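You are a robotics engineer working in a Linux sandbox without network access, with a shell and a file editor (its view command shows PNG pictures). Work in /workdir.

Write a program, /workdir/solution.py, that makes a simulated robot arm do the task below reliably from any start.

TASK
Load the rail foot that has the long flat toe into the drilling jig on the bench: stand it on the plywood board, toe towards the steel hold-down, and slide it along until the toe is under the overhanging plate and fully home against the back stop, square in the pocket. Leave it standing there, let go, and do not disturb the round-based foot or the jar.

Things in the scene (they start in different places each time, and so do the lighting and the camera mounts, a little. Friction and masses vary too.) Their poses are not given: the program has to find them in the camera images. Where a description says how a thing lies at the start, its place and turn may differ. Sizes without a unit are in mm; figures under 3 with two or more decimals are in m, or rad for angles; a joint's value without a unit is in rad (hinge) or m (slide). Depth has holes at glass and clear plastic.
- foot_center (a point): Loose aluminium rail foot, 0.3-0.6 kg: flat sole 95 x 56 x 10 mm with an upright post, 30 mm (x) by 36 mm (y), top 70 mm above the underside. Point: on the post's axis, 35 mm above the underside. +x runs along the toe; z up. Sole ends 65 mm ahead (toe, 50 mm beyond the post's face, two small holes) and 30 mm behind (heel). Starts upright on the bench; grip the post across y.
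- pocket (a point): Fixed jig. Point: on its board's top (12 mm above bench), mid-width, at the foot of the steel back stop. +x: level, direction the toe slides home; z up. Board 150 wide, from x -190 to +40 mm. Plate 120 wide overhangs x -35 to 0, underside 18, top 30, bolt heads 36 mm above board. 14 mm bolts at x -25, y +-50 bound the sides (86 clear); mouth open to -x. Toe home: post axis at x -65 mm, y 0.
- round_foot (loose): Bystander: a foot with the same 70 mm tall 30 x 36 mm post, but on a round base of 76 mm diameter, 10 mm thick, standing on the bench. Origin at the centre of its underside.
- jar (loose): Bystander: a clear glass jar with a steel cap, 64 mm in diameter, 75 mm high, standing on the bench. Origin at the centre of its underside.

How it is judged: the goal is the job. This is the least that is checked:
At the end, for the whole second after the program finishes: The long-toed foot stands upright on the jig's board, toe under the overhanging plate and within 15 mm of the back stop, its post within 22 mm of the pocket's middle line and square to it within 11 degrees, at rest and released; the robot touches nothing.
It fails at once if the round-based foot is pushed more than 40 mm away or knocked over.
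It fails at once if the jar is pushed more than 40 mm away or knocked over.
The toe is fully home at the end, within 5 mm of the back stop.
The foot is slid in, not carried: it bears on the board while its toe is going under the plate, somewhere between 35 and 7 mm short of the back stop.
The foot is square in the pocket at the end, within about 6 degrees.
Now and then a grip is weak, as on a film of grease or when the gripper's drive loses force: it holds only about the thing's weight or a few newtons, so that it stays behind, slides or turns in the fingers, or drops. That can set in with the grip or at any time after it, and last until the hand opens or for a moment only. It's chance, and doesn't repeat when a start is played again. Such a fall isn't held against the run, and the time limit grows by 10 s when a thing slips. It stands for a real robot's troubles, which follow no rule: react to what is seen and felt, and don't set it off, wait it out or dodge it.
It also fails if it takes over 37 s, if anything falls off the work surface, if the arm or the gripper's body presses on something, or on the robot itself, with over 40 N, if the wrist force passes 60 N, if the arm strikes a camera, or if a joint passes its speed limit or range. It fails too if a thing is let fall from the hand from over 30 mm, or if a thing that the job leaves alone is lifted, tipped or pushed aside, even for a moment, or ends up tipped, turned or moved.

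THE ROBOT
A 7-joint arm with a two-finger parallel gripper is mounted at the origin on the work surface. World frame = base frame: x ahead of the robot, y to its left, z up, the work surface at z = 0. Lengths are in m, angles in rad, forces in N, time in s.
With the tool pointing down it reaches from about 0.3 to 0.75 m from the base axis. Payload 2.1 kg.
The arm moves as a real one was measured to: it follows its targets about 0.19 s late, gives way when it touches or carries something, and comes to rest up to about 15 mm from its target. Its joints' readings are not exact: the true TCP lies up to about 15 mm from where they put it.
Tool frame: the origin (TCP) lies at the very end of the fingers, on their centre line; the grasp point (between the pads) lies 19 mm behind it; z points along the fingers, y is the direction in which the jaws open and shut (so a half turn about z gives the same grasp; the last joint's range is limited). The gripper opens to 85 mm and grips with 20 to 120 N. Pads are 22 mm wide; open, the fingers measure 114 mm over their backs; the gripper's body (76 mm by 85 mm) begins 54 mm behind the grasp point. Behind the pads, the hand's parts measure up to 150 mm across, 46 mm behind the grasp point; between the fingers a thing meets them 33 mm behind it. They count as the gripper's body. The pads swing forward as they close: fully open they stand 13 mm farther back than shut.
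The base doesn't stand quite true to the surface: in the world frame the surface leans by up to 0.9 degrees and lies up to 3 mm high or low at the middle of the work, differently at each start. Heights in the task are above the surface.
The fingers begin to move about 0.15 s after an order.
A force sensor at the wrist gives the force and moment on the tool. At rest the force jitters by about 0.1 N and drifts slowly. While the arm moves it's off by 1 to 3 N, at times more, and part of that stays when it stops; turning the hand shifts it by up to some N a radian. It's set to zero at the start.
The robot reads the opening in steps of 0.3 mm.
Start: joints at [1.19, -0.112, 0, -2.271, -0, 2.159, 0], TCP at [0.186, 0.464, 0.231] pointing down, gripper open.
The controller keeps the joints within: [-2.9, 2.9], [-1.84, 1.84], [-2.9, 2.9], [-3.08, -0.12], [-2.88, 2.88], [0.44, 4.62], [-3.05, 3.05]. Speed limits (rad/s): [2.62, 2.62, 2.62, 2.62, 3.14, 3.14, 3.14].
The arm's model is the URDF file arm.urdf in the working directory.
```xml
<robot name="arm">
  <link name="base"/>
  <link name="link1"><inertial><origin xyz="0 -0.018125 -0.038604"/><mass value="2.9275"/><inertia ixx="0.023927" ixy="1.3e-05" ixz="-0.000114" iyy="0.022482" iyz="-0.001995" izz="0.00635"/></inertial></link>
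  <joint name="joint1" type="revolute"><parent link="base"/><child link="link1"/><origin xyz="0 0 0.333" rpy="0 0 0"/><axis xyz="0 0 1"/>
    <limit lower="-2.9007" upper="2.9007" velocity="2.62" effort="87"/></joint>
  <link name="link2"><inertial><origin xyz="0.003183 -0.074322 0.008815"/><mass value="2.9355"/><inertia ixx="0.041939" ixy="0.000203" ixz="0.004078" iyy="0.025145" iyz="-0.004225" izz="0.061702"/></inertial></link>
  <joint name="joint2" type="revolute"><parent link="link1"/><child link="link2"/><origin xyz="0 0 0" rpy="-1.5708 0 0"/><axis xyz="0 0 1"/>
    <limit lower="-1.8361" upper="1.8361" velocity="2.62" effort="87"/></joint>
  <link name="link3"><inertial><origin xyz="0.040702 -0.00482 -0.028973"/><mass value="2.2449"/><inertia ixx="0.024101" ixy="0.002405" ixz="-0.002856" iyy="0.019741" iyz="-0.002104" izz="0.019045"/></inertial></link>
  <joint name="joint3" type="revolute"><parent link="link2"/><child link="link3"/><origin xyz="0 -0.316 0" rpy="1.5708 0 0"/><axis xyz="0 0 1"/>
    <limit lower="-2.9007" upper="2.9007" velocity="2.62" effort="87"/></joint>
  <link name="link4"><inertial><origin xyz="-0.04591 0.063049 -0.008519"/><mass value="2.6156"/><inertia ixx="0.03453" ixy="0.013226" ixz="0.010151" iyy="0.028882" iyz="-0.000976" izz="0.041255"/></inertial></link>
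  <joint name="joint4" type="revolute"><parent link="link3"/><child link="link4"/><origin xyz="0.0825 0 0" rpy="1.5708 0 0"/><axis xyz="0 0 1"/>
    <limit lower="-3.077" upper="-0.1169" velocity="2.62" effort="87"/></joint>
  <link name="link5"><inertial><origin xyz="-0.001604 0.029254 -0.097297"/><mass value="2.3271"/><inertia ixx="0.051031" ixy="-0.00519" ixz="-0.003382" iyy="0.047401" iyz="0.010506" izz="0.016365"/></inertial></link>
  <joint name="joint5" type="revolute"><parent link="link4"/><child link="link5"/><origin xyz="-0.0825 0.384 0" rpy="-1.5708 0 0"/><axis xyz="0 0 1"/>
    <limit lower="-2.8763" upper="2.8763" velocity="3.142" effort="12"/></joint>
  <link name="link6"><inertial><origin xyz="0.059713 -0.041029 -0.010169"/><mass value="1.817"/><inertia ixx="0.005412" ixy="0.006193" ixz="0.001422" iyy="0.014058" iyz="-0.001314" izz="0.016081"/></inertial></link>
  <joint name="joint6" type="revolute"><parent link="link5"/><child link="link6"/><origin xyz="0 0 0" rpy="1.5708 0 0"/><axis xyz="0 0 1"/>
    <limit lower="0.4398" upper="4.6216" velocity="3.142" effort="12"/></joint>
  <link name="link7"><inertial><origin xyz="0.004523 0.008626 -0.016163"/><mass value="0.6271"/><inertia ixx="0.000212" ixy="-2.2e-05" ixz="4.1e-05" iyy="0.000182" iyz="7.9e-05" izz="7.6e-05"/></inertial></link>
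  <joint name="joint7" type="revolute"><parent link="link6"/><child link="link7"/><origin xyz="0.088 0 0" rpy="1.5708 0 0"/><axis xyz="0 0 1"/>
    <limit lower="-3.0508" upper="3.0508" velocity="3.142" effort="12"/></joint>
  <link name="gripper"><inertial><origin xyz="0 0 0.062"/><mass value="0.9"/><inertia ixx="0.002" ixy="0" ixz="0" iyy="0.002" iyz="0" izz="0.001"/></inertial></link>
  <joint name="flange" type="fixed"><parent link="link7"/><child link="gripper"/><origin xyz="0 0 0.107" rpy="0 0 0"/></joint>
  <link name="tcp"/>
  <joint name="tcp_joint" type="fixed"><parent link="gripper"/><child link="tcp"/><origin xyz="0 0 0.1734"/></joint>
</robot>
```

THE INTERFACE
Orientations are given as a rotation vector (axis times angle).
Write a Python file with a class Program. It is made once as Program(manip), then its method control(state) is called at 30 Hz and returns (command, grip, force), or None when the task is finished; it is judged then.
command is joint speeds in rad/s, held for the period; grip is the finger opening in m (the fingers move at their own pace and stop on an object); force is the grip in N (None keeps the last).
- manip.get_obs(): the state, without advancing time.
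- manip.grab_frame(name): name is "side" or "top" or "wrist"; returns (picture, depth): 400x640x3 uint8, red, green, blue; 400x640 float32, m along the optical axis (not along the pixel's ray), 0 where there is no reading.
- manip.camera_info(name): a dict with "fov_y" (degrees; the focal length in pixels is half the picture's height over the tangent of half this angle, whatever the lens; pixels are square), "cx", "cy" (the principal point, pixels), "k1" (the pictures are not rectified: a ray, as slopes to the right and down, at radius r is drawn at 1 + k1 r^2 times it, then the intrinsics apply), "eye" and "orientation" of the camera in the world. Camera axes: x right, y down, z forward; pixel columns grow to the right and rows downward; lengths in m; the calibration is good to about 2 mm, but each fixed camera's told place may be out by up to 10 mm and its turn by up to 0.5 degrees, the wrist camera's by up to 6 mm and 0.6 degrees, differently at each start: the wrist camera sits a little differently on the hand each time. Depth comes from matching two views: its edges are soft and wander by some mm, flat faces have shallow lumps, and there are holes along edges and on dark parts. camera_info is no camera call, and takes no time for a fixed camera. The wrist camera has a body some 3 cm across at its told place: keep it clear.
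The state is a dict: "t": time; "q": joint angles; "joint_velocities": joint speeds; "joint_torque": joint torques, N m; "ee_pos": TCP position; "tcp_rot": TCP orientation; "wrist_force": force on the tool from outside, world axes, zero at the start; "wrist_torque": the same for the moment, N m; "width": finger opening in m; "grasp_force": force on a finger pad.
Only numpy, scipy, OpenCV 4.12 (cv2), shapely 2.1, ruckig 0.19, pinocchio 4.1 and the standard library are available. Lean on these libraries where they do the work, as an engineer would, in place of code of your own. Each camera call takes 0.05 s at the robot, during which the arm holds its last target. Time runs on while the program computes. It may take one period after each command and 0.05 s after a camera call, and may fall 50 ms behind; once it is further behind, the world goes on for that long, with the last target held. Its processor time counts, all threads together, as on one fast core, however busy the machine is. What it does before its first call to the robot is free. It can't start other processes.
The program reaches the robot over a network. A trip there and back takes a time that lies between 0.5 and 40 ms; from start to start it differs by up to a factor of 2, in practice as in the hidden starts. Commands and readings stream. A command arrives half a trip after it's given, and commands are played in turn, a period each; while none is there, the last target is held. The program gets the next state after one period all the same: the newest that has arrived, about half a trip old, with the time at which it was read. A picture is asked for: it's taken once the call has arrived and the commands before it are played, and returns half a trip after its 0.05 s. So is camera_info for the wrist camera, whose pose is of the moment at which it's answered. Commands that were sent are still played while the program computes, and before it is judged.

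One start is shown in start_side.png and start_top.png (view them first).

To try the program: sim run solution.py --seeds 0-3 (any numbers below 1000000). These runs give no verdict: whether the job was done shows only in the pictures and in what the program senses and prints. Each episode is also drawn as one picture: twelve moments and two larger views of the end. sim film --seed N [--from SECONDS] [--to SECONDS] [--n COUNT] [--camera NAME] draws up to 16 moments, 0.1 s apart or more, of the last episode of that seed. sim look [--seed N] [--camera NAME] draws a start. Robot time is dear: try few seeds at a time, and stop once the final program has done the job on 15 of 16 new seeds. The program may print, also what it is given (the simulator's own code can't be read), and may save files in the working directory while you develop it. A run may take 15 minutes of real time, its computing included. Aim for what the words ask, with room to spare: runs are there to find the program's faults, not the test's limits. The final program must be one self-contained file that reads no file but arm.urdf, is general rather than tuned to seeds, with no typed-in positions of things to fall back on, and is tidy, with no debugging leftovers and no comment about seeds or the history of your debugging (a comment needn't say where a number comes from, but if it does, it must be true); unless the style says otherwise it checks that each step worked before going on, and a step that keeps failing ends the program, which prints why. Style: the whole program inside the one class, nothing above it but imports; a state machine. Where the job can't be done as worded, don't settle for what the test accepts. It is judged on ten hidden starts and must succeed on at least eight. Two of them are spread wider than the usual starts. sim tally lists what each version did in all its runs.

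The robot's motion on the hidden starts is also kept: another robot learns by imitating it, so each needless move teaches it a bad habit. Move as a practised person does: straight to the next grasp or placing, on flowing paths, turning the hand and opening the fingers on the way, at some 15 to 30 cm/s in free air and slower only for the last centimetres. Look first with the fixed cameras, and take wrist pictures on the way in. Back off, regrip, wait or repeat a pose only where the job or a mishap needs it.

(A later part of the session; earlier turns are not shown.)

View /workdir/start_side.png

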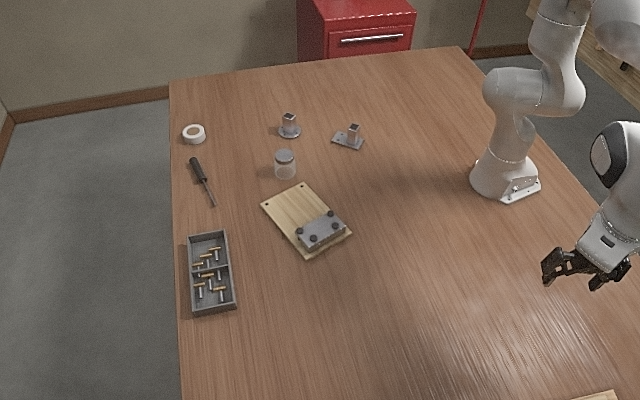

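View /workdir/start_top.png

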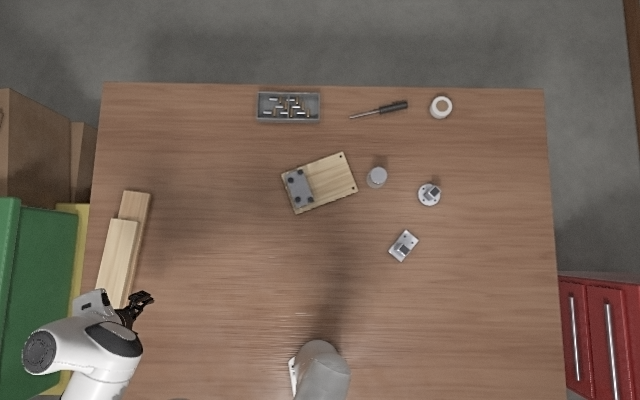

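```bash
cd /workdir; cat > solution.py <<'E'
import itertools

import cv2
import numpy as np
import pinocchio as pin
import shapely
from scipy.interpolate import BSpline
from scipy.optimize import least_squares


class Program:
    """Loads the long-toed rail foot into the drilling jig.

    A state machine. Each state is a generator that yields once per control
    period and returns the name of the next state.

        look > reach > grip > carry > set_down > slide > release > check > done

    After a mishap: put_down and regrip (the foot moved in the fingers),
    search (it is not in the hand), back_off (it jammed short of the stop).

    The foot's frame lies in its underside, on the post's axis. The jig's frame
    lies under the pocket point, so that its plane z = 0 is the bench.
    """

    # Shapes, as boxes (x0, x1, y0, y1, z0, z1) in the thing's own frame.
    FOOT = np.array([[-0.030, 0.065, -0.028, 0.028, 0.000, 0.010],
                     [-0.015, 0.015, -0.018, 0.018, 0.000, 0.070]])
    BENCH = np.array([[-9.0, 9.0, -9.0, 9.0, -1.0, 0.0]])
    JIG = np.array([BENCH[0],
                    [-0.190, 0.040, -0.075, 0.075, -1.0, 0.012],
                    [-0.035, 0.030, -0.060, 0.060, 0.030, 0.042],
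                    [0.000, 0.030, -0.060, 0.060, -1.0, 0.042]])
    BOARD_TOP = 0.012
    POST_TOP = 0.070
    POST_WIDTH = 0.036
    PAD_WIDTH = 0.022

    # Places of the post's axis along the jig's x.
    HOME_X = -0.065
    SET_DOWN_X = -0.120

    GRASP_HEIGHT = 0.032   # of the TCP above the foot's underside
    CARRY_HEIGHT = 0.034   # of the foot's underside; low, so that a dropped foot stays upright
    HOP_HEIGHT = 0.110     # the same, where there is no way round the bystanders
    CLEARANCE = 0.032
    OPENING = 0.070
    GRIP_FORCE = 70.0
    LIGHT_GRIP_FORCE = 20.0
    BOARD_LOAD = 8.0       # on the board while sliding, the foot's weight included
    STOP_FORCE = 12.0

    DT = 1 / 30
    SPEED = 0.28
    ACCELERATION = 0.6
    TURN_RATE = 1.4
    JOINT_SPEED = 2.0
    WRIST_RANGE = 2.8
    LAG = 0.19
    KP, KI = 0.8, 4.5
    BIAS_LIMIT = np.array([0.05, 0.05, 0.05, 0.08, 0.08, 0.08])
    EXPOSURE = 0.05

    MAX_VISITS = 5         # to any one state
    ALL_AXES, PLANAR_AXES, LEVEL_AXES, SLIP_AXES = (0, 1, 2, 3, 4, 5), (0, 1, 5), (2, 3, 4), (0, 2, 4)
    UP = np.array([0.0, 0.0, 1.0])

    def __init__(self, manip):
        cv2.setNumThreads(1)
        self.manip = manip
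        self.arm = pin.buildModelFromUrdf("arm.urdf")
        self.arm_data = self.arm.createData()
        self.tcp = self.arm.getFrameId("tcp")
        self.states = {state.__name__: state for state in (
            self.look, self.reach, self.grip, self.carry, self.set_down, self.slide,
            self.release, self.check, self.put_down, self.regrip, self.search, self.back_off)}
        self.visits = dict.fromkeys(self.states, 0)
        self.state = self.steps = None
        self.trouble = ""

        self.obs = self.hand = None
        self.forces = []             # recent wrist forces
        self.rays = {}               # per camera
        self.mount = None            # wrist camera in the tool frame
        self.jig = self.foot = None
        self.obstacles = []          # (outline, height) of all that stands on the bench
        self.anchored = False        # whether the scene has been tied to the wrist camera
        self.grasp = None            # hand in the foot's frame
        self.bearing_force = 0.0     # vertical wrist force at which the board has its load

        self.ref = self.sent = self.expected = self.q_target = None
        self.bias = np.zeros(6)
        self.feedback = np.zeros(6)
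        self.mode = "free"           # or "bearing", or "slack"
        self.opening, self.grip_force = 0.085, self.GRIP_FORCE

    # ------------------------------------------------------------ state machine

    def control(self, state):
        elapsed = state["t"] - self.obs["t"] if self.obs else self.DT
        self.obs = state
        self.hand = self.tool_pose(state["q"])
        self.forces = self.forces[-14:] + [state["wrist_force"]]
        if self.state is None:
            self.ref = self.sent = self.expected = self.hand
            self.q_target = np.array(state["q"])
            self.enter("look")
        while self.state in self.states:
            try:
                next(self.steps)
                return self.servo(elapsed), self.opening, self.grip_force
            except StopIteration as end:
                self.enter(end.value)
        print("Done: the foot is home." if self.state == "done" else f"Giving up: {self.trouble}.")
        return None

    def enter(self, name):
        if name in self.states:
            self.visits[name] += 1
            if self.visits[name] > self.MAX_VISITS:
                self.trouble = f"'{name}' was tried {self.MAX_VISITS} times; last, {self.trouble}"
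                name = "failed"
            else:
                self.steps = self.states[name]()
        self.state = name

    def mishap(self, why, next_state):
        self.trouble = why
        print(f"{self.obs['t']:.1f} s, {self.state}: {why}")
        return next_state

    # ------------------------------------------------------------------- states

    def look(self):
        """Find the jig, the foot and the bystanders with a fixed camera."""
        if self.mount is None:
            self.calibrate_wrist_camera()
        for camera in ("top", "side"):
            if self.survey(self.fixed_view(camera)):
                self.opening = self.OPENING
                return "reach"
        yield
        return self.mishap("the jig and the foot were not both seen", "look")

    def reach(self):
        """Swoop onto the post, correcting the aim with wrist pictures on the way in."""
        turn = self.choose_grasp()
        start, end = self.ref.translation, (self.foot * self.grasp).translation
        height = max(0.085, min(0.17, start[2] - end[2]))
        points = [start, end + height * self.UP, end + 0.65 * height * self.UP, end]
        middle = (points[0] + points[1]) / 2
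        if np.linalg.norm(end[:2] - start[:2]) > 0.3:
            middle[:2] *= max(1.0, 0.40 / np.linalg.norm(middle[:2]))   # keep off the arm's base
            points.insert(1, middle)
        path = self.timed(*self.curve(points, turn, 0.0, 0.7), arrival=0.045)

        pictures_at, seen = [0.20, 0.10], False
        for left in self.follow(path, lambda: self.foot * self.grasp):
            if pictures_at and left < pictures_at[0]:
                pictures_at = [at for at in pictures_at if at < left]
                seen |= self.sight_foot(self.wrist_view()[1])
            if not pictures_at and not seen:
                return self.mishap("the foot is not where it was expected", "search")
            if left < 0.08 and self.jolt() > 10:
                return self.mishap("the fingers touched something on the way down", "search")
            yield
        arrived = yield from self.wait_for(lambda: self.miss() < 0.006, 1.0)
        return "grip" if arrived else self.mishap("the hand did not get to the post", "search")

    def grip(self):
        """Close on the post, and see how the foot sits in the hand."""
        unloaded = self.force(5)[2]
        self.opening, self.grip_force = 0.0, self.GRIP_FORCE
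        yield from self.wait_for(
            lambda: self.obs["width"] < self.POST_WIDTH + 0.003 and self.obs["grasp_force"] > 10, 0.8)
        yield
        grasp = self.sight_grasp(*self.wrist_view()) if self.holding() else None
        if grasp is None:
            return self.mishap("the fingers did not close on the post", "search")
        self.grasp = grasp
        self.foot = self.hand * grasp.inverse()
        if self.lined_up():
            self.bearing_force = unloaded + self.BOARD_LOAD / 2
            return "slide"
        return "carry"

    def carry(self):
        """Lift, go round the bystanders while turning, and glide down to the board."""
        path, hopping = self.plan_carry()
        lift_off = self.hand.translation[2]
        last_picture, hanging = None, []
        for left in self.follow(path, lambda: self.in_jig(self.SET_DOWN_X) * self.grasp):
            if not self.holding():
                return self.mishap("the foot fell out of the fingers", "search")
            self.foot = self.hand * self.grasp.inverse()
            if self.jolt() > 12:
                return self.mishap("the foot ran into something", "put_down")
            if last_picture is None:
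                due = self.hand.translation[2] > lift_off + 0.012
            else:
                lightened = len(hanging) > 4 and self.force(2)[2] > np.median(hanging) + 2.5
                due = self.obs["t"] - last_picture > (0.2 if lightened else 0.5)
                hanging = hanging[-14:] + [self.force(1)[2]]
            if due:
                last_picture = self.obs["t"]
                hand, points = self.wrist_view()
                self.sight_jig(points, closely=left < 0.15)
                if self.slipped(hand, points) and not (hopping and self.above_obstacle()):
                    return self.mishap("the foot moved in the fingers", "put_down")
            yield
        if not hanging:
            return self.mishap("the foot did not come off the bench", "put_down")
        self.bearing_force = np.median(hanging) + self.BOARD_LOAD
        return "set_down"

    def set_down(self):
        """Sink until the board takes the foot's weight."""
        self.mode = "bearing"
        for _ in range(45):
            height = (self.jig.inverse() * self.hand * self.grasp.inverse()).translation[2]
            if not self.holding():
                return self.mishap("the foot fell out of the fingers", "search")
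            if self.force(2)[2] > self.bearing_force - 0.65 * self.BOARD_LOAD and height < self.BOARD_TOP + 0.004:
                return "slide"
            if height < self.BOARD_TOP - 0.007:
                return self.mishap("the fingers slid down the post", "regrip")
            yield
        return self.mishap("the foot did not come to stand on the board", "put_down")

    def slide(self):
        """Push the foot along the board until the back stop is felt."""
        self.mode = "bearing"
        forward = self.jig.rotation[:, 0]
        idle = self.force(10) @ forward
        beyond = self.in_jig(self.HOME_X + 0.008) * self.grasp
        path = self.timed(*self.curve([self.ref.translation, beyond.translation]), speed=0.07, arrival=0.02)
        pushing = itertools.chain(self.follow(path, lambda: beyond), itertools.repeat(0.0, 25))
        blocked, last_picture = False, self.obs["t"]
        for _ in pushing:
            if not self.holding():
                return self.mishap("the fingers came off the post", "search")
            self.foot = self.hand * self.grasp.inverse()
            if self.jig.actInv(self.foot.translation)[2] < self.BOARD_TOP - 0.007:
                return self.mishap("the fingers slid down the post", "regrip")
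            blocked = idle - self.force(2) @ forward > self.STOP_FORCE
            if blocked:
                break
            if self.obs["t"] - last_picture > 0.5:
                last_picture = self.obs["t"]
                if self.slipped(*self.wrist_view()) and not self.is_home(0.002):
                    return self.mishap("the foot stayed behind in the fingers", "regrip")
            yield
        slipped = self.slipped(*self.wrist_view())
        if self.is_home(0.006 if blocked else 0.002):
            return "release"
        if slipped:
            return self.mishap("the foot stayed behind in the fingers", "regrip")
        return self.mishap("the foot did not get home", "back_off")

    def release(self):
        """Stop pushing, so that the arm does not spring forward, and let go."""
        opened = yield from self.let_go()
        return "check" if opened else self.mishap("the fingers did not open", "release")

    def check(self):
        """Lift the hand clear and see that the foot is home."""
        start = self.ref.translation
        yield from self.follow(self.timed(*self.curve([start, start + 0.09 * self.UP]), arrival=0.15))
        yield from self.wait_for(lambda: self.miss() < 0.015, 1.0)
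        for _ in range(2):
            points = self.wrist_view()[1]
            self.sight_jig(points, closely=True)
            if not self.sight_foot(points):
                return self.mishap("the foot is not to be seen in the jig", "search")
            if self.is_home(0.0035):
                return "done"
        return self.mishap("the foot stands short of home or askew", "reach")

    def put_down(self):
        """Stop and stand the foot where it is, holding it lightly so that it settles flat."""
        yield from self.stop()
        self.grip_force = self.LIGHT_GRIP_FORCE
        hanging = self.force(3)[2]
        below = self.jig.actInv(self.hand.translation)
        over_board = self.distance(self.JIG[1:2], np.array([[below[0], below[1], 0.0]]))[0] < 0.02
        below[2] = self.GRASP_HEIGHT + self.BOARD_TOP * over_board
        path = self.timed(*self.curve([self.ref.translation, self.jig.act(below)]), speed=0.08, arrival=0.03)
        for _ in itertools.chain(self.follow(path), range(8)):
            if not self.holding():
                return self.mishap("the foot fell out of the fingers", "search")
            if self.force(2)[2] > hanging + 12:
                break
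            yield
        self.foot = self.hand * self.grasp.inverse()
        return "regrip"

    def regrip(self):
        """Open, and centre the fingers on the post that stands between them."""
        yield from self.let_go()
        if not self.sight_foot(self.wrist_view()[1]):
            return self.mishap("the foot is not between the fingers", "search")
        goal = self.foot * self.grasp
        self.grasp = self.ideal_grasp(np.sign(self.grasp.rotation[0, 0]))
        goal = self.foot * self.grasp
        offset = pin.log6(self.hand.actInv(goal)).vector
        if abs(offset[1]) > 0.012 or abs(offset[5]) > 0.3:
            return self.mishap("the foot stands askew between the fingers", "search")
        path = self.timed(*self.curve([self.ref.translation, goal.translation]), speed=0.1, arrival=0.04)
        yield from self.follow(path, lambda: goal)
        arrived = yield from self.wait_for(lambda: self.miss() < 0.004, 1.0)
        return "grip" if arrived else self.mishap("the hand did not get to the post", "search")

    def search(self):
        """Rise above where the foot was last known, and look for it."""
        if self.obs["width"] > self.POST_WIDTH - 0.004:
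            yield from self.let_go()
        else:
            yield from self.stop()
        start = self.ref.translation
        lookout = np.append(self.foot.translation[:2], self.jig.translation[2] + 0.16)
        upright = self.pose(lookout, self.yaw(self.ref)) * self.ideal_grasp(1, 0.0)
        path = self.timed(*self.curve([start, np.append(start[:2], lookout[2]), lookout]), arrival=0.1)
        for _ in self.follow(path, lambda: upright):
            if self.hand.translation[2] > lookout[2] - 0.065:
                self.opening = self.OPENING
            yield
        self.opening = self.OPENING
        yield from self.wait_for(lambda: self.miss() < 0.015 and self.obs["width"] > self.OPENING - 0.01, 1.0)
        for camera in ("wrist", "top", "side"):
            cloud = self.wrist_view(as_grid=True)[1] if camera == "wrist" else self.fixed_view(camera)
            jig = self.fit(self.JIG, self.jig, self.on_bench(cloud), self.LEVEL_AXES)
            foot = self.find_foot(cloud, jig)
            if foot is not None:
                self.foot = self.jig * jig.actInv(foot)
                return "reach"
        return self.mishap("no camera sees the foot standing upright", "search")

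    def back_off(self):
        """Draw the foot out along the board, look at the jig again, and line up anew."""
        yield from self.stop()
        self.mode = "bearing"
        goal = self.in_jig(self.SET_DOWN_X) * self.grasp
        path = self.timed(*self.curve([self.ref.translation, goal.translation]), speed=0.08, arrival=0.03)
        yield from self.follow(path, lambda: goal)
        yield from self.wait_for(lambda: self.miss() < 0.004, 0.6)
        self.sight_jig(self.wrist_view()[1], closely=True)
        return "slide"

    # ---------------------------------------------------------- what is felt

    def force(self, periods):
        return np.mean(self.forces[-periods:], axis=0)

    def jolt(self):
        """How much the wrist force has changed in the last half second."""
        return np.linalg.norm(self.force(2) - np.median(self.forces[:5], axis=0))

    def holding(self):
        return abs(self.obs["width"] - self.POST_WIDTH) < 0.005

    def miss(self):
        return np.linalg.norm(self.hand.translation - self.ref.translation)

    # ----------------------------------------------------------------- planning

    def in_jig(self, x):
        """The foot's pose when it stands square on the board's middle line."""
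        return self.jig * self.pose([x, 0.0, self.BOARD_TOP])

    def is_home(self, gap):
        foot = self.jig.actInv(self.foot)
        x, y, z = foot.translation
        return (-0.006 < self.HOME_X - x < gap and abs(y) < 0.016 and abs(z - self.BOARD_TOP) < 0.006
                and abs(self.yaw(foot)) < 0.07)

    def lined_up(self):
        """Whether the foot stands on the board such that sliding takes it home."""
        foot = self.jig.actInv(self.foot)
        x, y, z = foot.translation
        if abs(z - self.BOARD_TOP) > 0.006 or foot.rotation[2, 2] < np.cos(0.1):
            return False
        under_plate = x > -0.105 and abs(y) < 0.03 and abs(self.yaw(foot)) < 0.6
        return under_plate or (x > -0.16 and abs(y) < 0.01 and abs(self.yaw(foot)) < 0.15)

    def ideal_grasp(self, side, height=GRASP_HEIGHT):
        """Hand in the foot's frame; the tool's x runs with the toe (side 1) or against it (-1)."""
        return pin.SE3(np.diag([side, -side, -1.0]), height * self.UP)

    def wrist_angle(self, place, heading):
        return np.arctan2(place.translation[1], place.translation[0]) - heading

    def heading(self):
        """The hand's yaw, counted on through whole turns as the joints have it."""
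        rough = self.q_target[0] - self.q_target[6]
        return rough + self.wrap(self.yaw(self.ref) - rough)

    def turn_to_jig(self, heading):
        """The least turn of the held foot that points it home and that the wrist can make."""
        least = self.wrap(self.yaw(self.jig) - self.yaw(self.foot))
        turns = [turn for turn in (least, least - np.copysign(2 * np.pi, least))
                 if abs(self.wrist_angle(self.in_jig(self.SET_DOWN_X), heading + turn)) < self.WRIST_RANGE]
        return turns[0] if turns else None

    def choose_grasp(self):
        """Pick the way round that needs the least turning in all; return the turn to the grasp."""
        now, options = self.heading(), []
        for half_turns in range(-3, 4):
            heading = self.yaw(self.foot) + half_turns * np.pi
            onward = self.turn_to_jig(heading)
            if onward is not None:
                excess = max(0.0, abs(self.wrist_angle(self.foot, heading)) - self.WRIST_RANGE)
                cost = 0.5 * abs(heading - now) + abs(onward) + 100 * excess
                options.append((cost, heading - now, (-1.0) ** half_turns))
        _, turn, side = min(options)
        self.grasp = self.ideal_grasp(side)
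        return turn

    def plan_carry(self):
        """The shortest low path that keeps the foot clear of everything, else one over the top."""
        turn = self.turn_to_jig(self.heading())
        if turn is None:
            turn = self.wrap(self.yaw(self.jig) - self.yaw(self.foot))
        start = self.ref.translation
        end = (self.in_jig(self.SET_DOWN_X) * self.grasp).translation
        forward = self.jig.rotation[:, 0]
        support = self.jig.actInv(self.foot.translation)[2]
        across = np.cross(self.UP, end - start)
        across /= np.linalg.norm(across) + 1e-9

        options = []
        swerves = (0.0, 0.05, -0.05, 0.11, -0.11, 0.19, -0.19)
        for height in (self.CARRY_HEIGHT, self.HOP_HEIGHT):
            top = start + max(height - support, 0.024) * self.UP
            entry = end + (height - self.BOARD_TOP) * self.UP - 0.012 * forward
            for first, second in itertools.product(swerves, swerves):
                points = [start, start + 0.8 * (top - start), top,
                          top + 0.3 * (entry - top) + first * across,
                          top + 0.7 * (entry - top) + second * across, entry, end]
                length = np.linalg.norm(np.diff(points, axis=0), axis=1).sum()
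                for rank, turning in enumerate(((0.1, 0.85), (0.35, 0.88), (0.1, 0.55))):
                    options.append((length + 0.03 * rank, points, turning, height == self.HOP_HEIGHT))
        best = (np.inf,)
        for length, points, turning, hopping in sorted(options, key=lambda option: option[0]):
            if length >= best[0]:
                break
            cost = length + 20 * self.crowding(*self.curve(points, turn, *turning, count=36))
            if cost < best[0]:
                best = (cost, points, turning, hopping)
        _, points, turning, hopping = best
        return self.timed(*self.curve(points, turn, *turning), speed=0.24, arrival=0.05), hopping

    def crowding(self, places, turns):
        """By how much the sole comes nearer to an obstacle than it should along a path of the hand."""
        x0, x1, y0, y1 = self.FOOT[0, :4]
        corners = np.array([x0 + 1j * y0, x1 + 1j * y0, x1 + 1j * y1, x0 + 1j * y1])
        sole = (places - places[0] + self.foot.translation)
        corners = (sole[:, 0] + 1j * sole[:, 1])[:, None] + np.exp(1j * (self.yaw(self.foot) + turns))[:, None] * corners
        soles = shapely.polygons(np.stack([corners.real, corners.imag], axis=-1))
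        heights = self.local(self.jig, sole)[:, 2]
        from_start, from_end = (np.linalg.norm(sole[:, :2] - sole[i, :2], axis=1) for i in (0, -1))
        worst = 0.0
        for outline, top in self.obstacles:
            gaps = shapely.distance(soles, outline)
            wanted = np.minimum(gaps[0] + 0.15 * from_start, gaps[-1] + 0.15 * from_end) - 0.003
            short = np.minimum(wanted, self.CLEARANCE) - gaps + 0.05 * (gaps == 0)
            worst = max(worst, short[heights < top + 0.02].max(initial=0.0))
        return worst

    def above_obstacle(self):
        post = shapely.Point(self.foot.translation[:2])
        return any(post.distance(outline) < 0.09 for outline, _ in self.obstacles)

    # ------------------------------------------------------------------- motion

    def curve(self, points, turn=0.0, turn_from=0.0, turn_until=1.0, count=200):
        """Evenly spaced places on a spline, and the yaw turned at each of them."""
        degree = min(3, len(points) - 1)
        knots = np.r_[[0] * degree, np.linspace(0, 1, len(points) - degree + 1), [1] * degree]
        spline = BSpline(knots, np.array(points), degree)
        rough = np.linspace(0, 1, 2 * count)
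        run = np.r_[0, np.cumsum(np.linalg.norm(np.diff(spline(rough), axis=0), axis=1) + 1e-9)]
        share = np.linspace(0, 1, count)
        phase = np.clip((share - turn_from) / (turn_until - turn_from), 0, 1)
        turned = np.cumsum(np.minimum(np.minimum(phase, 1 - phase), 0.2))
        return spline(np.interp(share * run[-1], run, rough)), turn * turned / turned[-1]

    def timed(self, places, turns, arrival, speed=SPEED):
        """One row (x, y, z, turn, length left) per period, easing to the arrival speed at the end."""
        step = np.linalg.norm(np.diff(places, axis=0), axis=1).mean() + 1e-9
        left = step * np.arange(len(places))[::-1]
        bend = np.linalg.norm(np.gradient(np.gradient(places, step, axis=0), step, axis=0), axis=1)
        twist = np.gradient(turns, step)
        limit = np.min([np.minimum(speed, arrival + 1.3 * left),
                        np.sqrt(self.ACCELERATION / (bend + 1e-6)),
                        self.TURN_RATE / (np.abs(twist) + 1e-6),
                        np.sqrt(5.0 / (np.abs(np.gradient(twist, step)) + 1e-6))], axis=0) ** 2
        limit[0] = limit[-1] = 0.0
        gain = 2 * self.ACCELERATION * left[::-1]
        limit = np.minimum.accumulate(limit - gain) + gain
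        limit = np.minimum.accumulate((limit + gain)[::-1])[::-1] - gain
        speeds = np.sqrt(np.maximum(limit, 1e-8))
        times = np.r_[0, np.cumsum(2 * step / (speeds[1:] + speeds[:-1]))]
        ticks = np.arange(1, np.ceil(times[-1] / self.DT) + 1) * self.DT
        return np.column_stack([np.interp(ticks, times, column) for column in (*places.T, turns, left)])

    def follow(self, path, goal=None):
        """Lead the hand along a path, bent smoothly so as to end at goal(); yields the length left."""
        self.mode = "free" if self.mode == "slack" else self.mode
        rotation = self.ref.rotation
        poses = [pin.SE3(pin.exp3(row[3] * self.UP) @ rotation, row[:3].copy()) for row in path]
        wanted, eased, bent = np.zeros((3, 6))
        for i in itertools.count():
            if goal:
                wanted = self.between(poses[-1], goal())
            eased = eased + 0.27 * (wanted - eased)
            bent = bent + 0.27 * (eased - bent)
            if i >= len(path) and np.abs((wanted - bent) * [1, 1, 1, 0.1, 0.1, 0.1]).max() < 0.002:
                return
            i = min(i, len(path) - 1)
            self.ref = self.shifted(poses[i], bent)
            yield path[i, 4]

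    def wait_for(self, condition, seconds):
        for _ in range(round(seconds / self.DT)):
            if condition():
                return True
            yield
        return condition()

    def slacken(self):
        """Let the arm's target fall back to where the hand is."""
        self.bias = self.between(self.hand, self.tool_pose(self.q_target))
        self.feedback = np.zeros(6)
        self.ref = self.sent = self.expected = self.hand
        self.mode = "slack"

    def stop(self):
        self.slacken()
        yield from self.wait_for(lambda: np.abs(self.bias[:3]).max() < 0.002, 0.4)
        self.slacken()
        self.mode = "free"

    def let_go(self):
        self.slacken()
        yield
        self.opening = self.OPENING
        opened = yield from self.wait_for(lambda: self.obs["width"] > self.OPENING - 0.012, 1.0)
        self.slacken()
        self.mode = "free"
        return opened

    def servo(self, elapsed):
        """Joint speeds that take the hand to self.ref, in spite of the soft arm's friction and load."""
        catch_up = 1 - np.exp(-elapsed / self.LAG)
        self.expected = self.shifted(self.expected, catch_up * self.between(self.expected, self.sent))
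        self.sent = self.ref
        if self.mode == "slack":
            self.bias *= 0.7
        else:
            error = self.between(self.hand, self.expected)
            if self.mode == "bearing":
                error[2] = 0.0
                self.bias[2] += self.feedback[2]
                self.bias[2] -= np.clip(0.008 * (self.bearing_force - self.force(2)[2]), -0.04, 0.04) * self.DT
            self.bias = np.clip(self.bias + self.KI * self.DT * error, -self.BIAS_LIMIT, self.BIAS_LIMIT)
            self.feedback = self.KP * error
        q = self.joints_for(self.shifted(self.ref, self.bias + self.feedback))
        speeds = (q - self.q_target) / self.DT
        speeds /= max(1.0, np.abs(speeds).max() / self.JOINT_SPEED)
        self.q_target = self.q_target + speeds * self.DT
        return speeds

    def tool_pose(self, q):
        pin.framesForwardKinematics(self.arm, self.arm_data, np.asarray(q))
        return self.arm_data.oMf[self.tcp].copy()

    def joints_for(self, pose):
        """Inverse kinematics from the present target, with the elbow kept upright."""
        q = self.q_target
        for _ in range(3):
            error = np.append(self.between(self.tool_pose(q), pose), -q[2])
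            jacobian = pin.computeFrameJacobian(self.arm, self.arm_data, q, self.tcp, pin.LOCAL_WORLD_ALIGNED)
            jacobian = np.vstack([jacobian, np.eye(7)[2]])
            q = q + np.linalg.solve(jacobian.T @ jacobian + 1e-4 * np.eye(7), jacobian.T @ error)
            q = np.clip(q, self.arm.lowerPositionLimit + 0.05, self.arm.upperPositionLimit - 0.05)
        return q

    # ------------------------------------------------------------------ cameras

    def camera_points(self, camera, depth):
        """A grid of points in the camera's frame, NaN where there is no reading."""
        stride = 3 if camera == "wrist" else 1
        if camera not in self.rays:
            info = self.manip.camera_info(camera)
            focal = depth.shape[0] / 2 / np.tan(np.radians(info["fov_y"]) / 2)
            rows, columns = np.indices(depth.shape)[:, ::stride, ::stride]
            drawn = np.dstack([columns - info["cx"], rows - info["cy"]]).astype(np.float32) / np.float32(focal)
            drawn_square = square = drawn[..., 0] ** 2 + drawn[..., 1] ** 2
            for _ in range(4):
                scale = 1 + float(info["k1"]) * square
                square = drawn_square / scale ** 2
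            self.rays[camera] = np.dstack([drawn / scale[..., None], np.ones_like(scale)])
        depth = depth[::stride, ::stride]
        return self.rays[camera] * np.where(depth > 0, depth, np.nan)[..., None]

    def camera_pose(self, camera):
        info = self.manip.camera_info(camera)
        return pin.SE3(pin.exp3(np.array(info["orientation"])), np.array(info["eye"]))

    def fixed_view(self, camera):
        """A grid of world points; NaN outside the arm's reach."""
        points = self.camera_points(camera, self.manip.grab_frame(camera)[1])
        points = self.local(self.camera_pose(camera).inverse(), points)
        radius = np.hypot(points[..., 0], points[..., 1])
        points[~((points[..., 0] > 0.1) & (radius > 0.2) & (radius < 0.95))] = np.nan
        return points

    def wrist_view(self, as_grid=False):
        """The hand's pose when the picture was taken, and the world points seen, less the fingers."""
        before = self.manip.get_obs()
        depth = self.manip.grab_frame("wrist")[1]
        after = self.manip.get_obs()
        share = np.clip(1 - self.EXPOSURE / max(after["t"] - before["t"], 1e-6), 0, 1)
        hand = self.tool_pose((1 - share) * np.array(before["q"]) + share * np.array(after["q"]))
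        points = self.local(self.mount.inverse(), self.camera_points("wrist", depth))
        x, y, z = np.moveaxis(points, -1, 0)
        points[(z < 0.006) & (np.abs(x) < 0.04) & (np.abs(y) > before["width"] / 2 - 0.004)] = np.nan
        points = self.local(hand.inverse(), points)
        return hand, points if as_grid else points[np.isfinite(points[..., 2])]

    def calibrate_wrist_camera(self):
        """Correct the camera's told place on the hand by where it sees the open pads."""
        self.mount = self.hand.actInv(self.camera_pose("wrist"))
        points = self.camera_points("wrist", self.manip.grab_frame("wrist")[1]).reshape(-1, 3)
        points = self.local(self.mount.inverse(), points)
        x, y, z = points[(points[:, 2] > -0.045) & (points[:, 2] < -0.02) & (np.abs(points[:, 0]) < 0.025)].T
        if min((y > 0).sum(), (y < 0).sum()) > 50:
            error = np.array([np.percentile(x, 4) + self.PAD_WIDTH / 2,
                              (np.percentile(y[y > 0], 25) + np.percentile(y[y < 0], 75)) / 2, 0.0])
            self.mount = self.pose(-np.clip(error, -0.008, 0.008)) * self.mount

    # --------------------------------------------------------------- perception

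    def survey(self, cloud):
        """Find the jig, the foot and the obstacles in a fixed camera's view."""
        bench = self.fit(self.BENCH, self.pose(np.zeros(3)), self.on_bench(cloud), self.LEVEL_AXES)
        blobs = self.blobs(cloud, bench, 0.024)
        self.jig = self.find_jig(cloud, bench, blobs)
        self.foot = None if self.jig is None else self.find_foot(cloud, self.jig)
        if self.foot is None:
            return False
        post = shapely.Point(self.foot.translation[:2])
        outlines = [(shapely.multipoints(blob[:, :2]).convex_hull.simplify(0.002), top) for blob, top in blobs]
        self.obstacles = [(outline, top) for outline, top in outlines if not outline.contains(post)]
        return True

    def blobs(self, cloud, bench, above):
        """(points, top height) of each thing that rises over a height; the arm is too tall to count."""
        heights = (cloud - bench.translation) @ bench.rotation[:, 2]
        count, labels, stats, _ = cv2.connectedComponentsWithStats((heights > above).astype(np.uint8))
        blobs = []
        for label in range(1, count):
            x, y, width, height, area = stats[label]
            if area >= 30:
                window = np.s_[y:y + height, x:x + width]
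                own = labels[window] == label
                top = np.percentile(heights[window][own], 85)
                if top < 0.11:
                    blobs.append((cloud[window][own], top))
        return blobs

    def find_jig(self, cloud, bench, blobs):
        """The jig is the plate-sized blob that has the board on one side."""
        best, best_share = None, 0.7
        for blob, top in blobs:
            centre, sides, angle = cv2.minAreaRect(blob[:, :2].astype(np.float32))
            if abs(top - 0.044) > 0.01 or abs(max(sides) - 0.125) > 0.025 or abs(min(sides) - 0.07) > 0.025:
                continue
            place = bench.actInv(np.append(centre, 0.0)) * [1, 1, 0]
            points = self.thin(self.near(cloud, centre, 0.23), 1500)
            guesses = [bench * self.pose(place, np.radians(angle + 90 * k)) for k in range(4)]
            guess = min(guesses, key=lambda pose: self.misfit(self.JIG, pose, points))
            jig = self.fit(self.JIG, guess, points, self.PLANAR_AXES)
            seen = self.local(jig, points)
            seen = seen[self.distance(self.JIG[1:2], seen * [1, 1, 0]) < 0]
            share = np.mean(np.abs(self.distance(self.JIG, seen)) < 0.005)
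            if share > best_share:
                best, best_share = jig, share
        return best

    def find_foot(self, cloud, jig):
        """The foot is the post that has a long toe beside it, or that stands on the board."""
        solid = self.FOOT - [0, 0, 0, 0, 0.05, 0]
        best, best_share = None, 0.6
        for blob, top in self.blobs(cloud, jig, 0.058):
            head = self.local(jig, blob)
            head = head[head[:, 2] > top - 0.008]
            if not 0.02 < np.ptp(np.percentile(head[:, :2], [3, 97], axis=0), axis=0).max() < 0.048:
                continue
            base = np.append(np.median(head[:, :2], axis=0), max(0.0, top - self.POST_TOP - 0.001))
            points = self.thin(self.near(cloud, jig.act(base), 0.08), 1200)
            background = self.distance(self.JIG, self.local(jig, points))
            guesses = [jig * self.pose(base, yaw) for yaw in np.linspace(-np.pi, np.pi, 36, endpoint=False)]
            foot = min(guesses, key=lambda pose: self.misfit(solid, pose, points, background))
            x, y, z = self.local(foot, points).T
            toe = (x > 0.042) & (x < 0.061) & (np.abs(y) < 0.024) & (z < 0.025)
            on_board = base[2] > 0.006 and self.distance(self.JIG[1:2], base[None] * [1, 1, 0])[0] < 0
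            share = 1.0 if on_board else np.sum(background[toe] > 0.005) / max(toe.sum(), 20)
            if share > best_share:
                best, best_share = self.fit(self.FOOT, foot, points[background > 0.005], self.PLANAR_AXES), share
        return best

    def sight_jig(self, points, closely):
        """Update the bench's level from a wrist picture, and from close by the jig's whole pose."""
        points = points[self.distance(self.FOOT, self.local(self.foot, points)) > 0.008]
        if closely:
            points = self.near(points, self.jig.act(np.array([-0.075, 0.0, 0.0])), 0.17)
        self.jig = self.fit(self.JIG, self.jig, self.thin(points, 1500 if closely else 400),
                            self.ALL_AXES if closely else self.LEVEL_AXES)

    def sight_foot(self, points):
        """Update the standing foot's pose from a wrist picture; False if it is not there."""
        on_jig = self.jig.actInv(self.foot)
        self.sight_jig(points, closely=False)
        guess = self.jig * on_jig
        points = self.foreground(self.near(points, guess.translation, 0.1), guess)
        foot = self.fit(self.FOOT, guess, points, self.ALL_AXES)
        if not self.explains(foot, points):
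            return False
        on_jig = self.jig.actInv(foot)
        if on_jig.rotation[2, 2] > np.cos(0.07):
            post = on_jig.act(0.045 * self.UP) - 0.045 * self.UP
            foot = self.jig * self.pose(post, self.yaw(on_jig))
        if not self.anchored:
            # The fixed camera and the arm disagree by much the same all over the bench.
            shift = self.jig.rotation @ ((self.jig.actInv(foot.translation) - self.jig.actInv(guess.translation)) * [1, 1, 0])
            self.jig = self.pose(shift) * self.jig
            self.obstacles = [(shapely.transform(outline, lambda xy: xy + shift[:2]), top)
                              for outline, top in self.obstacles]
            self.anchored = True
        self.foot = foot
        return True

    def sight_grasp(self, hand, points):
        """The hand's pose in the held foot's frame, or None if the foot is not between the pads."""
        guess = hand * self.grasp.inverse()
        points = self.foreground(points[np.abs(self.local(hand, points)[:, 1]) < 0.013], guess)
        foot = self.fit(self.FOOT, guess, points, self.SLIP_AXES)
        return foot.actInv(hand) if self.explains(foot, points) else None

    def slipped(self, hand, points):
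        """Whether the foot has moved in the fingers since it was gripped; updates its pose."""
        grasp = self.sight_grasp(hand, points)
        if grasp is None:
            return True
        self.foot = hand * grasp.inverse()
        change = self.between(self.grasp, grasp)
        return np.linalg.norm(change[:3]) > 0.005 or np.linalg.norm(change[3:]) > 0.07

    def foreground(self, points, foot):
        """The points about the foot that are neither bench nor jig."""
        points = points[self.distance(self.FOOT, self.local(foot, points)) < 0.035]
        return self.thin(points[self.distance(self.JIG, self.local(self.jig, points)) > 0.005], 700)

    def explains(self, foot, points):
        seen = self.local(foot, points)
        gaps = np.abs(self.distance(self.FOOT, seen))
        on_post = np.sum((gaps < 0.003) & (seen[:, 2] > 0.04))
        return on_post > 25 and np.sum(gaps < 0.003) > 0.6 * np.sum(gaps < 0.015)

    def fit(self, boxes, pose, points, axes):
        """Move a shape along some of its own axes until the points lie on it, coarsely and then finely."""
        axes = list(axes)
        unit = np.array([1.0, 1.0, 1.0, 10.0, 10.0, 10.0])[axes]
        if len(points) < 30:
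            return pose

        def moved(steps):
            twist = np.zeros(6)
            twist[axes] = steps * unit
            return pose * pin.exp6(twist)

        def residuals(steps):
            return np.append(self.distance(boxes, self.local(moved(steps), points)), 0.3 * steps)

        steps = np.zeros(len(axes))
        for scale in (0.01, 0.002):
            for _ in range(2):
                weights = 1 / np.sqrt(1 + (residuals(steps) / scale) ** 2)
                steps = least_squares(lambda s: weights * residuals(s), steps, x_scale=0.02, max_nfev=3).x
        return moved(steps)

    def misfit(self, boxes, pose, points, background=np.inf):
        gaps = np.minimum(self.distance(boxes, self.local(pose, points)), background)
        return np.minimum(np.abs(gaps), 0.008).mean()

    # ----------------------------------------------------------------- geometry

    @staticmethod
    def distance(boxes, points):
        """Signed distance of points from a union of boxes."""
        columns = np.ascontiguousarray(points.T)
        beyond = np.maximum(boxes[:, 0::2, None] - columns, columns - boxes[:, 1::2, None])
        outside = np.sqrt((np.maximum(beyond, 0) ** 2).sum(axis=1))
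        return (outside + np.minimum(beyond.max(axis=1), 0)).min(axis=0)

    @classmethod
    def on_bench(cls, cloud):
        return cls.thin(cloud[np.abs(cloud[..., 2]) < 0.04], 1200)

    @staticmethod
    def near(points, centre, radius):
        return points[(points[..., 0] - centre[0]) ** 2 + (points[..., 1] - centre[1]) ** 2 < radius ** 2]

    @staticmethod
    def thin(points, count):
        return points if len(points) <= count else points[np.random.default_rng(0).choice(len(points), count, False)]

    @staticmethod
    def local(pose, points):
        return (points - pose.translation) @ pose.rotation

    @classmethod
    def pose(cls, place, yaw=0.0):
        return pin.SE3(pin.exp3(yaw * cls.UP), np.array(place, dtype=float))

    @staticmethod
    def yaw(pose):
        return np.arctan2(pose.rotation[1, 0], pose.rotation[0, 0])

    @staticmethod
    def wrap(angle):
        return (angle + np.pi) % (2 * np.pi) - np.pi

    @staticmethod
    def between(a, b):
        """Shift and rotation vector, in the parent's axes, that take pose a to pose b."""
        return np.concatenate([b.translation - a.translation, pin.log3(b.rotation @ a.rotation.T)])

    @staticmethod
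    def shifted(pose, change):
        return pin.SE3(pin.exp3(change[3:]) @ pose.rotation, pose.translation + change[:3])
E
cat > off.py <<'E'
import os; os.environ['OPENBLAS_NUM_THREADS']='1'
import pickle,glob,time,numpy as np,pinocchio as pin,cv2,shapely
from solution import Program
class M:
    def __init__(s,d): s.d=d
    def grab_frame(s,n): return s.d[n][0]
    def camera_info(s,n): return s.d[n][1]
    def get_obs(s): return s.d['st']
def f(T): return '(%.1f %.1f %.1f | %.1f)'%(*T.translation*1000,np.degrees(Program.yaw(T)))
if __name__=='__main__':
 tiles=[]
 for fn in sorted(glob.glob('data/s*.pkl')):
    d=pickle.load(open(fn,'rb')); p=Program(M(d)); t=time.time(); p.control(d['st']); dt=time.time()-t
    turn=p.choose_grasp(); h=p.heading()+turn
    print(fn[5:8],p.state,'%.0fms'%(dt*1000),f(p.foot),f(p.jig),len(p.obstacles),(p.mount.translation*1000).round(1),'side',p.grasp.rotation[0,0],'turn %.2f %.2f'%(turn,p.turn_to_jig(h)),end=' ')
    p.ref=p.foot*p.grasp; p.q_target[0]=np.arctan2(*p.foot.translation[1::-1]); p.q_target[6]=p.q_target[0]-h
    t=time.time(); path,hop=p.plan_carry(); print('plan %.0fms %.1fs'%((time.time()-t)*1000,len(path)/30),hop,'%.3f'%p.crowding(path[:,:3],path[:,3]),end=' ')
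    im=np.full((330,480,3),255,'uint8'); px=lambda xy:np.c_[240-np.array(xy)[:,1]*520,460-np.array(xy)[:,0]*520].astype('i4')
    for o,top in p.obstacles: cv2.fillPoly(im,[px(shapely.get_coordinates(o))],(0,0,200))
    box=lambda T,b:px([T.act(np.array([b[i],b[j],0])) for i,j in((0,2),(1,2),(1,3),(0,3))])
    cv2.polylines(im,[box(p.jig,p.JIG[1])],1,(0,150,150))
    for r in path[::5]: cv2.polylines(im,[box(p.pose(r[:3],p.yaw(p.foot)+r[3]),p.FOOT[0])],1,(200,100,0))
    cv2.polylines(im,[px(path[:,:2])],0,(0,0,0),2); tiles.append(im)
    ok=p.survey(p.fixed_view('side')); print('SIDE',ok and f(p.foot))
 cv2.imwrite('m.png',np.vstack([np.hstack(tiles[i:i+4]) for i in range(0,16,4)]))
E
python off.py
```

View /workdir/m.png

```text
s00 reach 89ms (439.7 -12.4 -1.5 | -103.1) (548.3 282.5 -3.1 | 122.0) 8 [ -82.6   13.6 -143.1] side -1.0 turn 0.15 -2.36 plan 3ms 3.0s False 0.000 SIDE False
s01 reach 68ms (549.4 -105.4 4.8 | 164.0) (639.1 159.4 6.2 | 51.7) 7 [ -83.4   19.7 -143.1] side -1.0 turn -1.47 -1.96 plan 3ms 2.5s False 0.000 SIDE (538.5 -105.9 -6.8 | 165.4)
s02 reach 67ms (649.2 -70.9 8.7 | 145.1) (517.3 295.5 12.3 | 58.0) 9 [ -85.2   18.3 -143.1] side 1.0 turn 1.34 -1.52 plan 3ms 2.7s False 0.000 SIDE (654.3 -68.3 -7.5 | 151.0)
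s03 reach 84ms (565.5 -37.8 -8.0 | -110.4) (672.4 209.5 -5.5 | 74.2) 8 [ -76.3   19.1 -143.1] side -1.0 turn 0.02 -3.06 plan 3ms 3.2s False 0.000 SIDE False
s04 reach 75ms (631.5 -323.1 4.1 | 50.6) (550.9 80.7 2.7 | 96.0) 8 [ -79.7   17.9 -143.1] side 1.0 turn -0.31 0.79 plan 31ms 2.9s True 0.000 SIDE (630.1 -310.0 7.8 | 50.1)
s05 reach 73ms (559.3 -108.2 -5.2 | -74.1) (628.6 212.9 -6.7 | 56.7) 7 [ -79.3   17.8 -143.1] side 1.0 turn -2.48 2.28 plan 3ms 2.9s False 0.000 SIDE (562.1 -110.2 -3.3 | -74.2)
s06 reach 61ms (428.2 -289.6 -4.5 | -46.4) (467.4 261.8 2.2 | 69.1) 8 [ -80.2   16.  -143.1] side 1.0 turn -2.00 2.02 plan 37ms 3.5s True 0.004 SIDE (429.5 -280.0 -1.9 | -52.0)
s07 reach 77ms (532.1 -264.8 0.9 | 61.7) (618.1 215.6 -1.9 | 78.7) 7 [ -80.3   19.5 -143.1] side 1.0 turn -0.11 0.30 plan 6ms 2.7s False 0.000 SIDE (534.5 -257.6 2.9 | 61.4)
s08 reach 65ms (513.5 -12.7 -2.5 | -40.8) (582.5 305.3 -5.6 | 111.1) 8 [ -80.4   20.  -143.1] side 1.0 turn -1.90 2.65 plan 3ms 3.2s False 0.000 SIDE (501.7 -13.0 -14.7 | -44.2)
s09 reach 71ms (508.3 -191.5 7.1 | -10.2) (378.2 187.5 6.5 | 110.4) 8 [ -81.9   15.5 -143.1] side 1.0 turn -1.37 2.10 plan 3ms 2.9s False 0.000 SIDE (497.9 -197.2 2.4 | -11.6)
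s10 reach 63ms (683.8 -172.2 -1.9 | -69.5) (631.8 143.0 1.8 | 63.2) 7 [ -83.9   14.1 -143.1] side 1.0 turn -2.40 2.32 plan 3ms 2.9s False 0.000 SIDE (684.1 -164.2 -5.4 | -70.7)
s11 reach 59ms (543.9 -338.5 -2.8 | -1.7) (551.6 143.4 -6.9 | 54.0) 8 [ -85.1   19.1 -143.1] side 1.0 turn -1.22 0.97 plan 32ms 3.3s True 0.000 SIDE (562.6 -337.4 2.3 | 1.0)
s12 reach 62ms (581.7 -58.7 2.7 | -162.6) (439.1 372.0 -1.2 | 65.4) 6 [ -78.4   17.3 -143.1] side -1.0 turn -0.89 -2.30 plan 3ms 3.2s False 0.000 SIDE (583.9 -63.5 4.0 | -164.5)
s13 reach 68ms (582.9 -148.5 2.6 | 126.0) (628.9 316.1 5.3 | 71.2) 6 [ -80.5   20.5 -143.1] side 1.0 turn 1.01 -0.96 plan 3ms 2.6s False 0.000 SIDE (566.2 -156.0 -1.8 | 128.6)
s14 reach 67ms (634.4 -250.6 5.2 | -25.1) (633.7 130.3 2.6 | 116.4) 8 [ -82.9   19.1 -143.1] side 1.0 turn -1.63 2.47 plan 4ms 3.1s False 0.000 SIDE (644.3 -258.5 2.1 | -29.8)
s15 reach 71ms (633.6 -24.0 -1.7 | 176.3) (545.7 320.9 3.7 | 55.3) 8 [ -79.4   12.4 -143.1] side -1.0 turn -1.25 -2.11 plan 3ms 2.9s False 0.000 SIDE (627.0 -24.5 -2.9 | 178.3)
```

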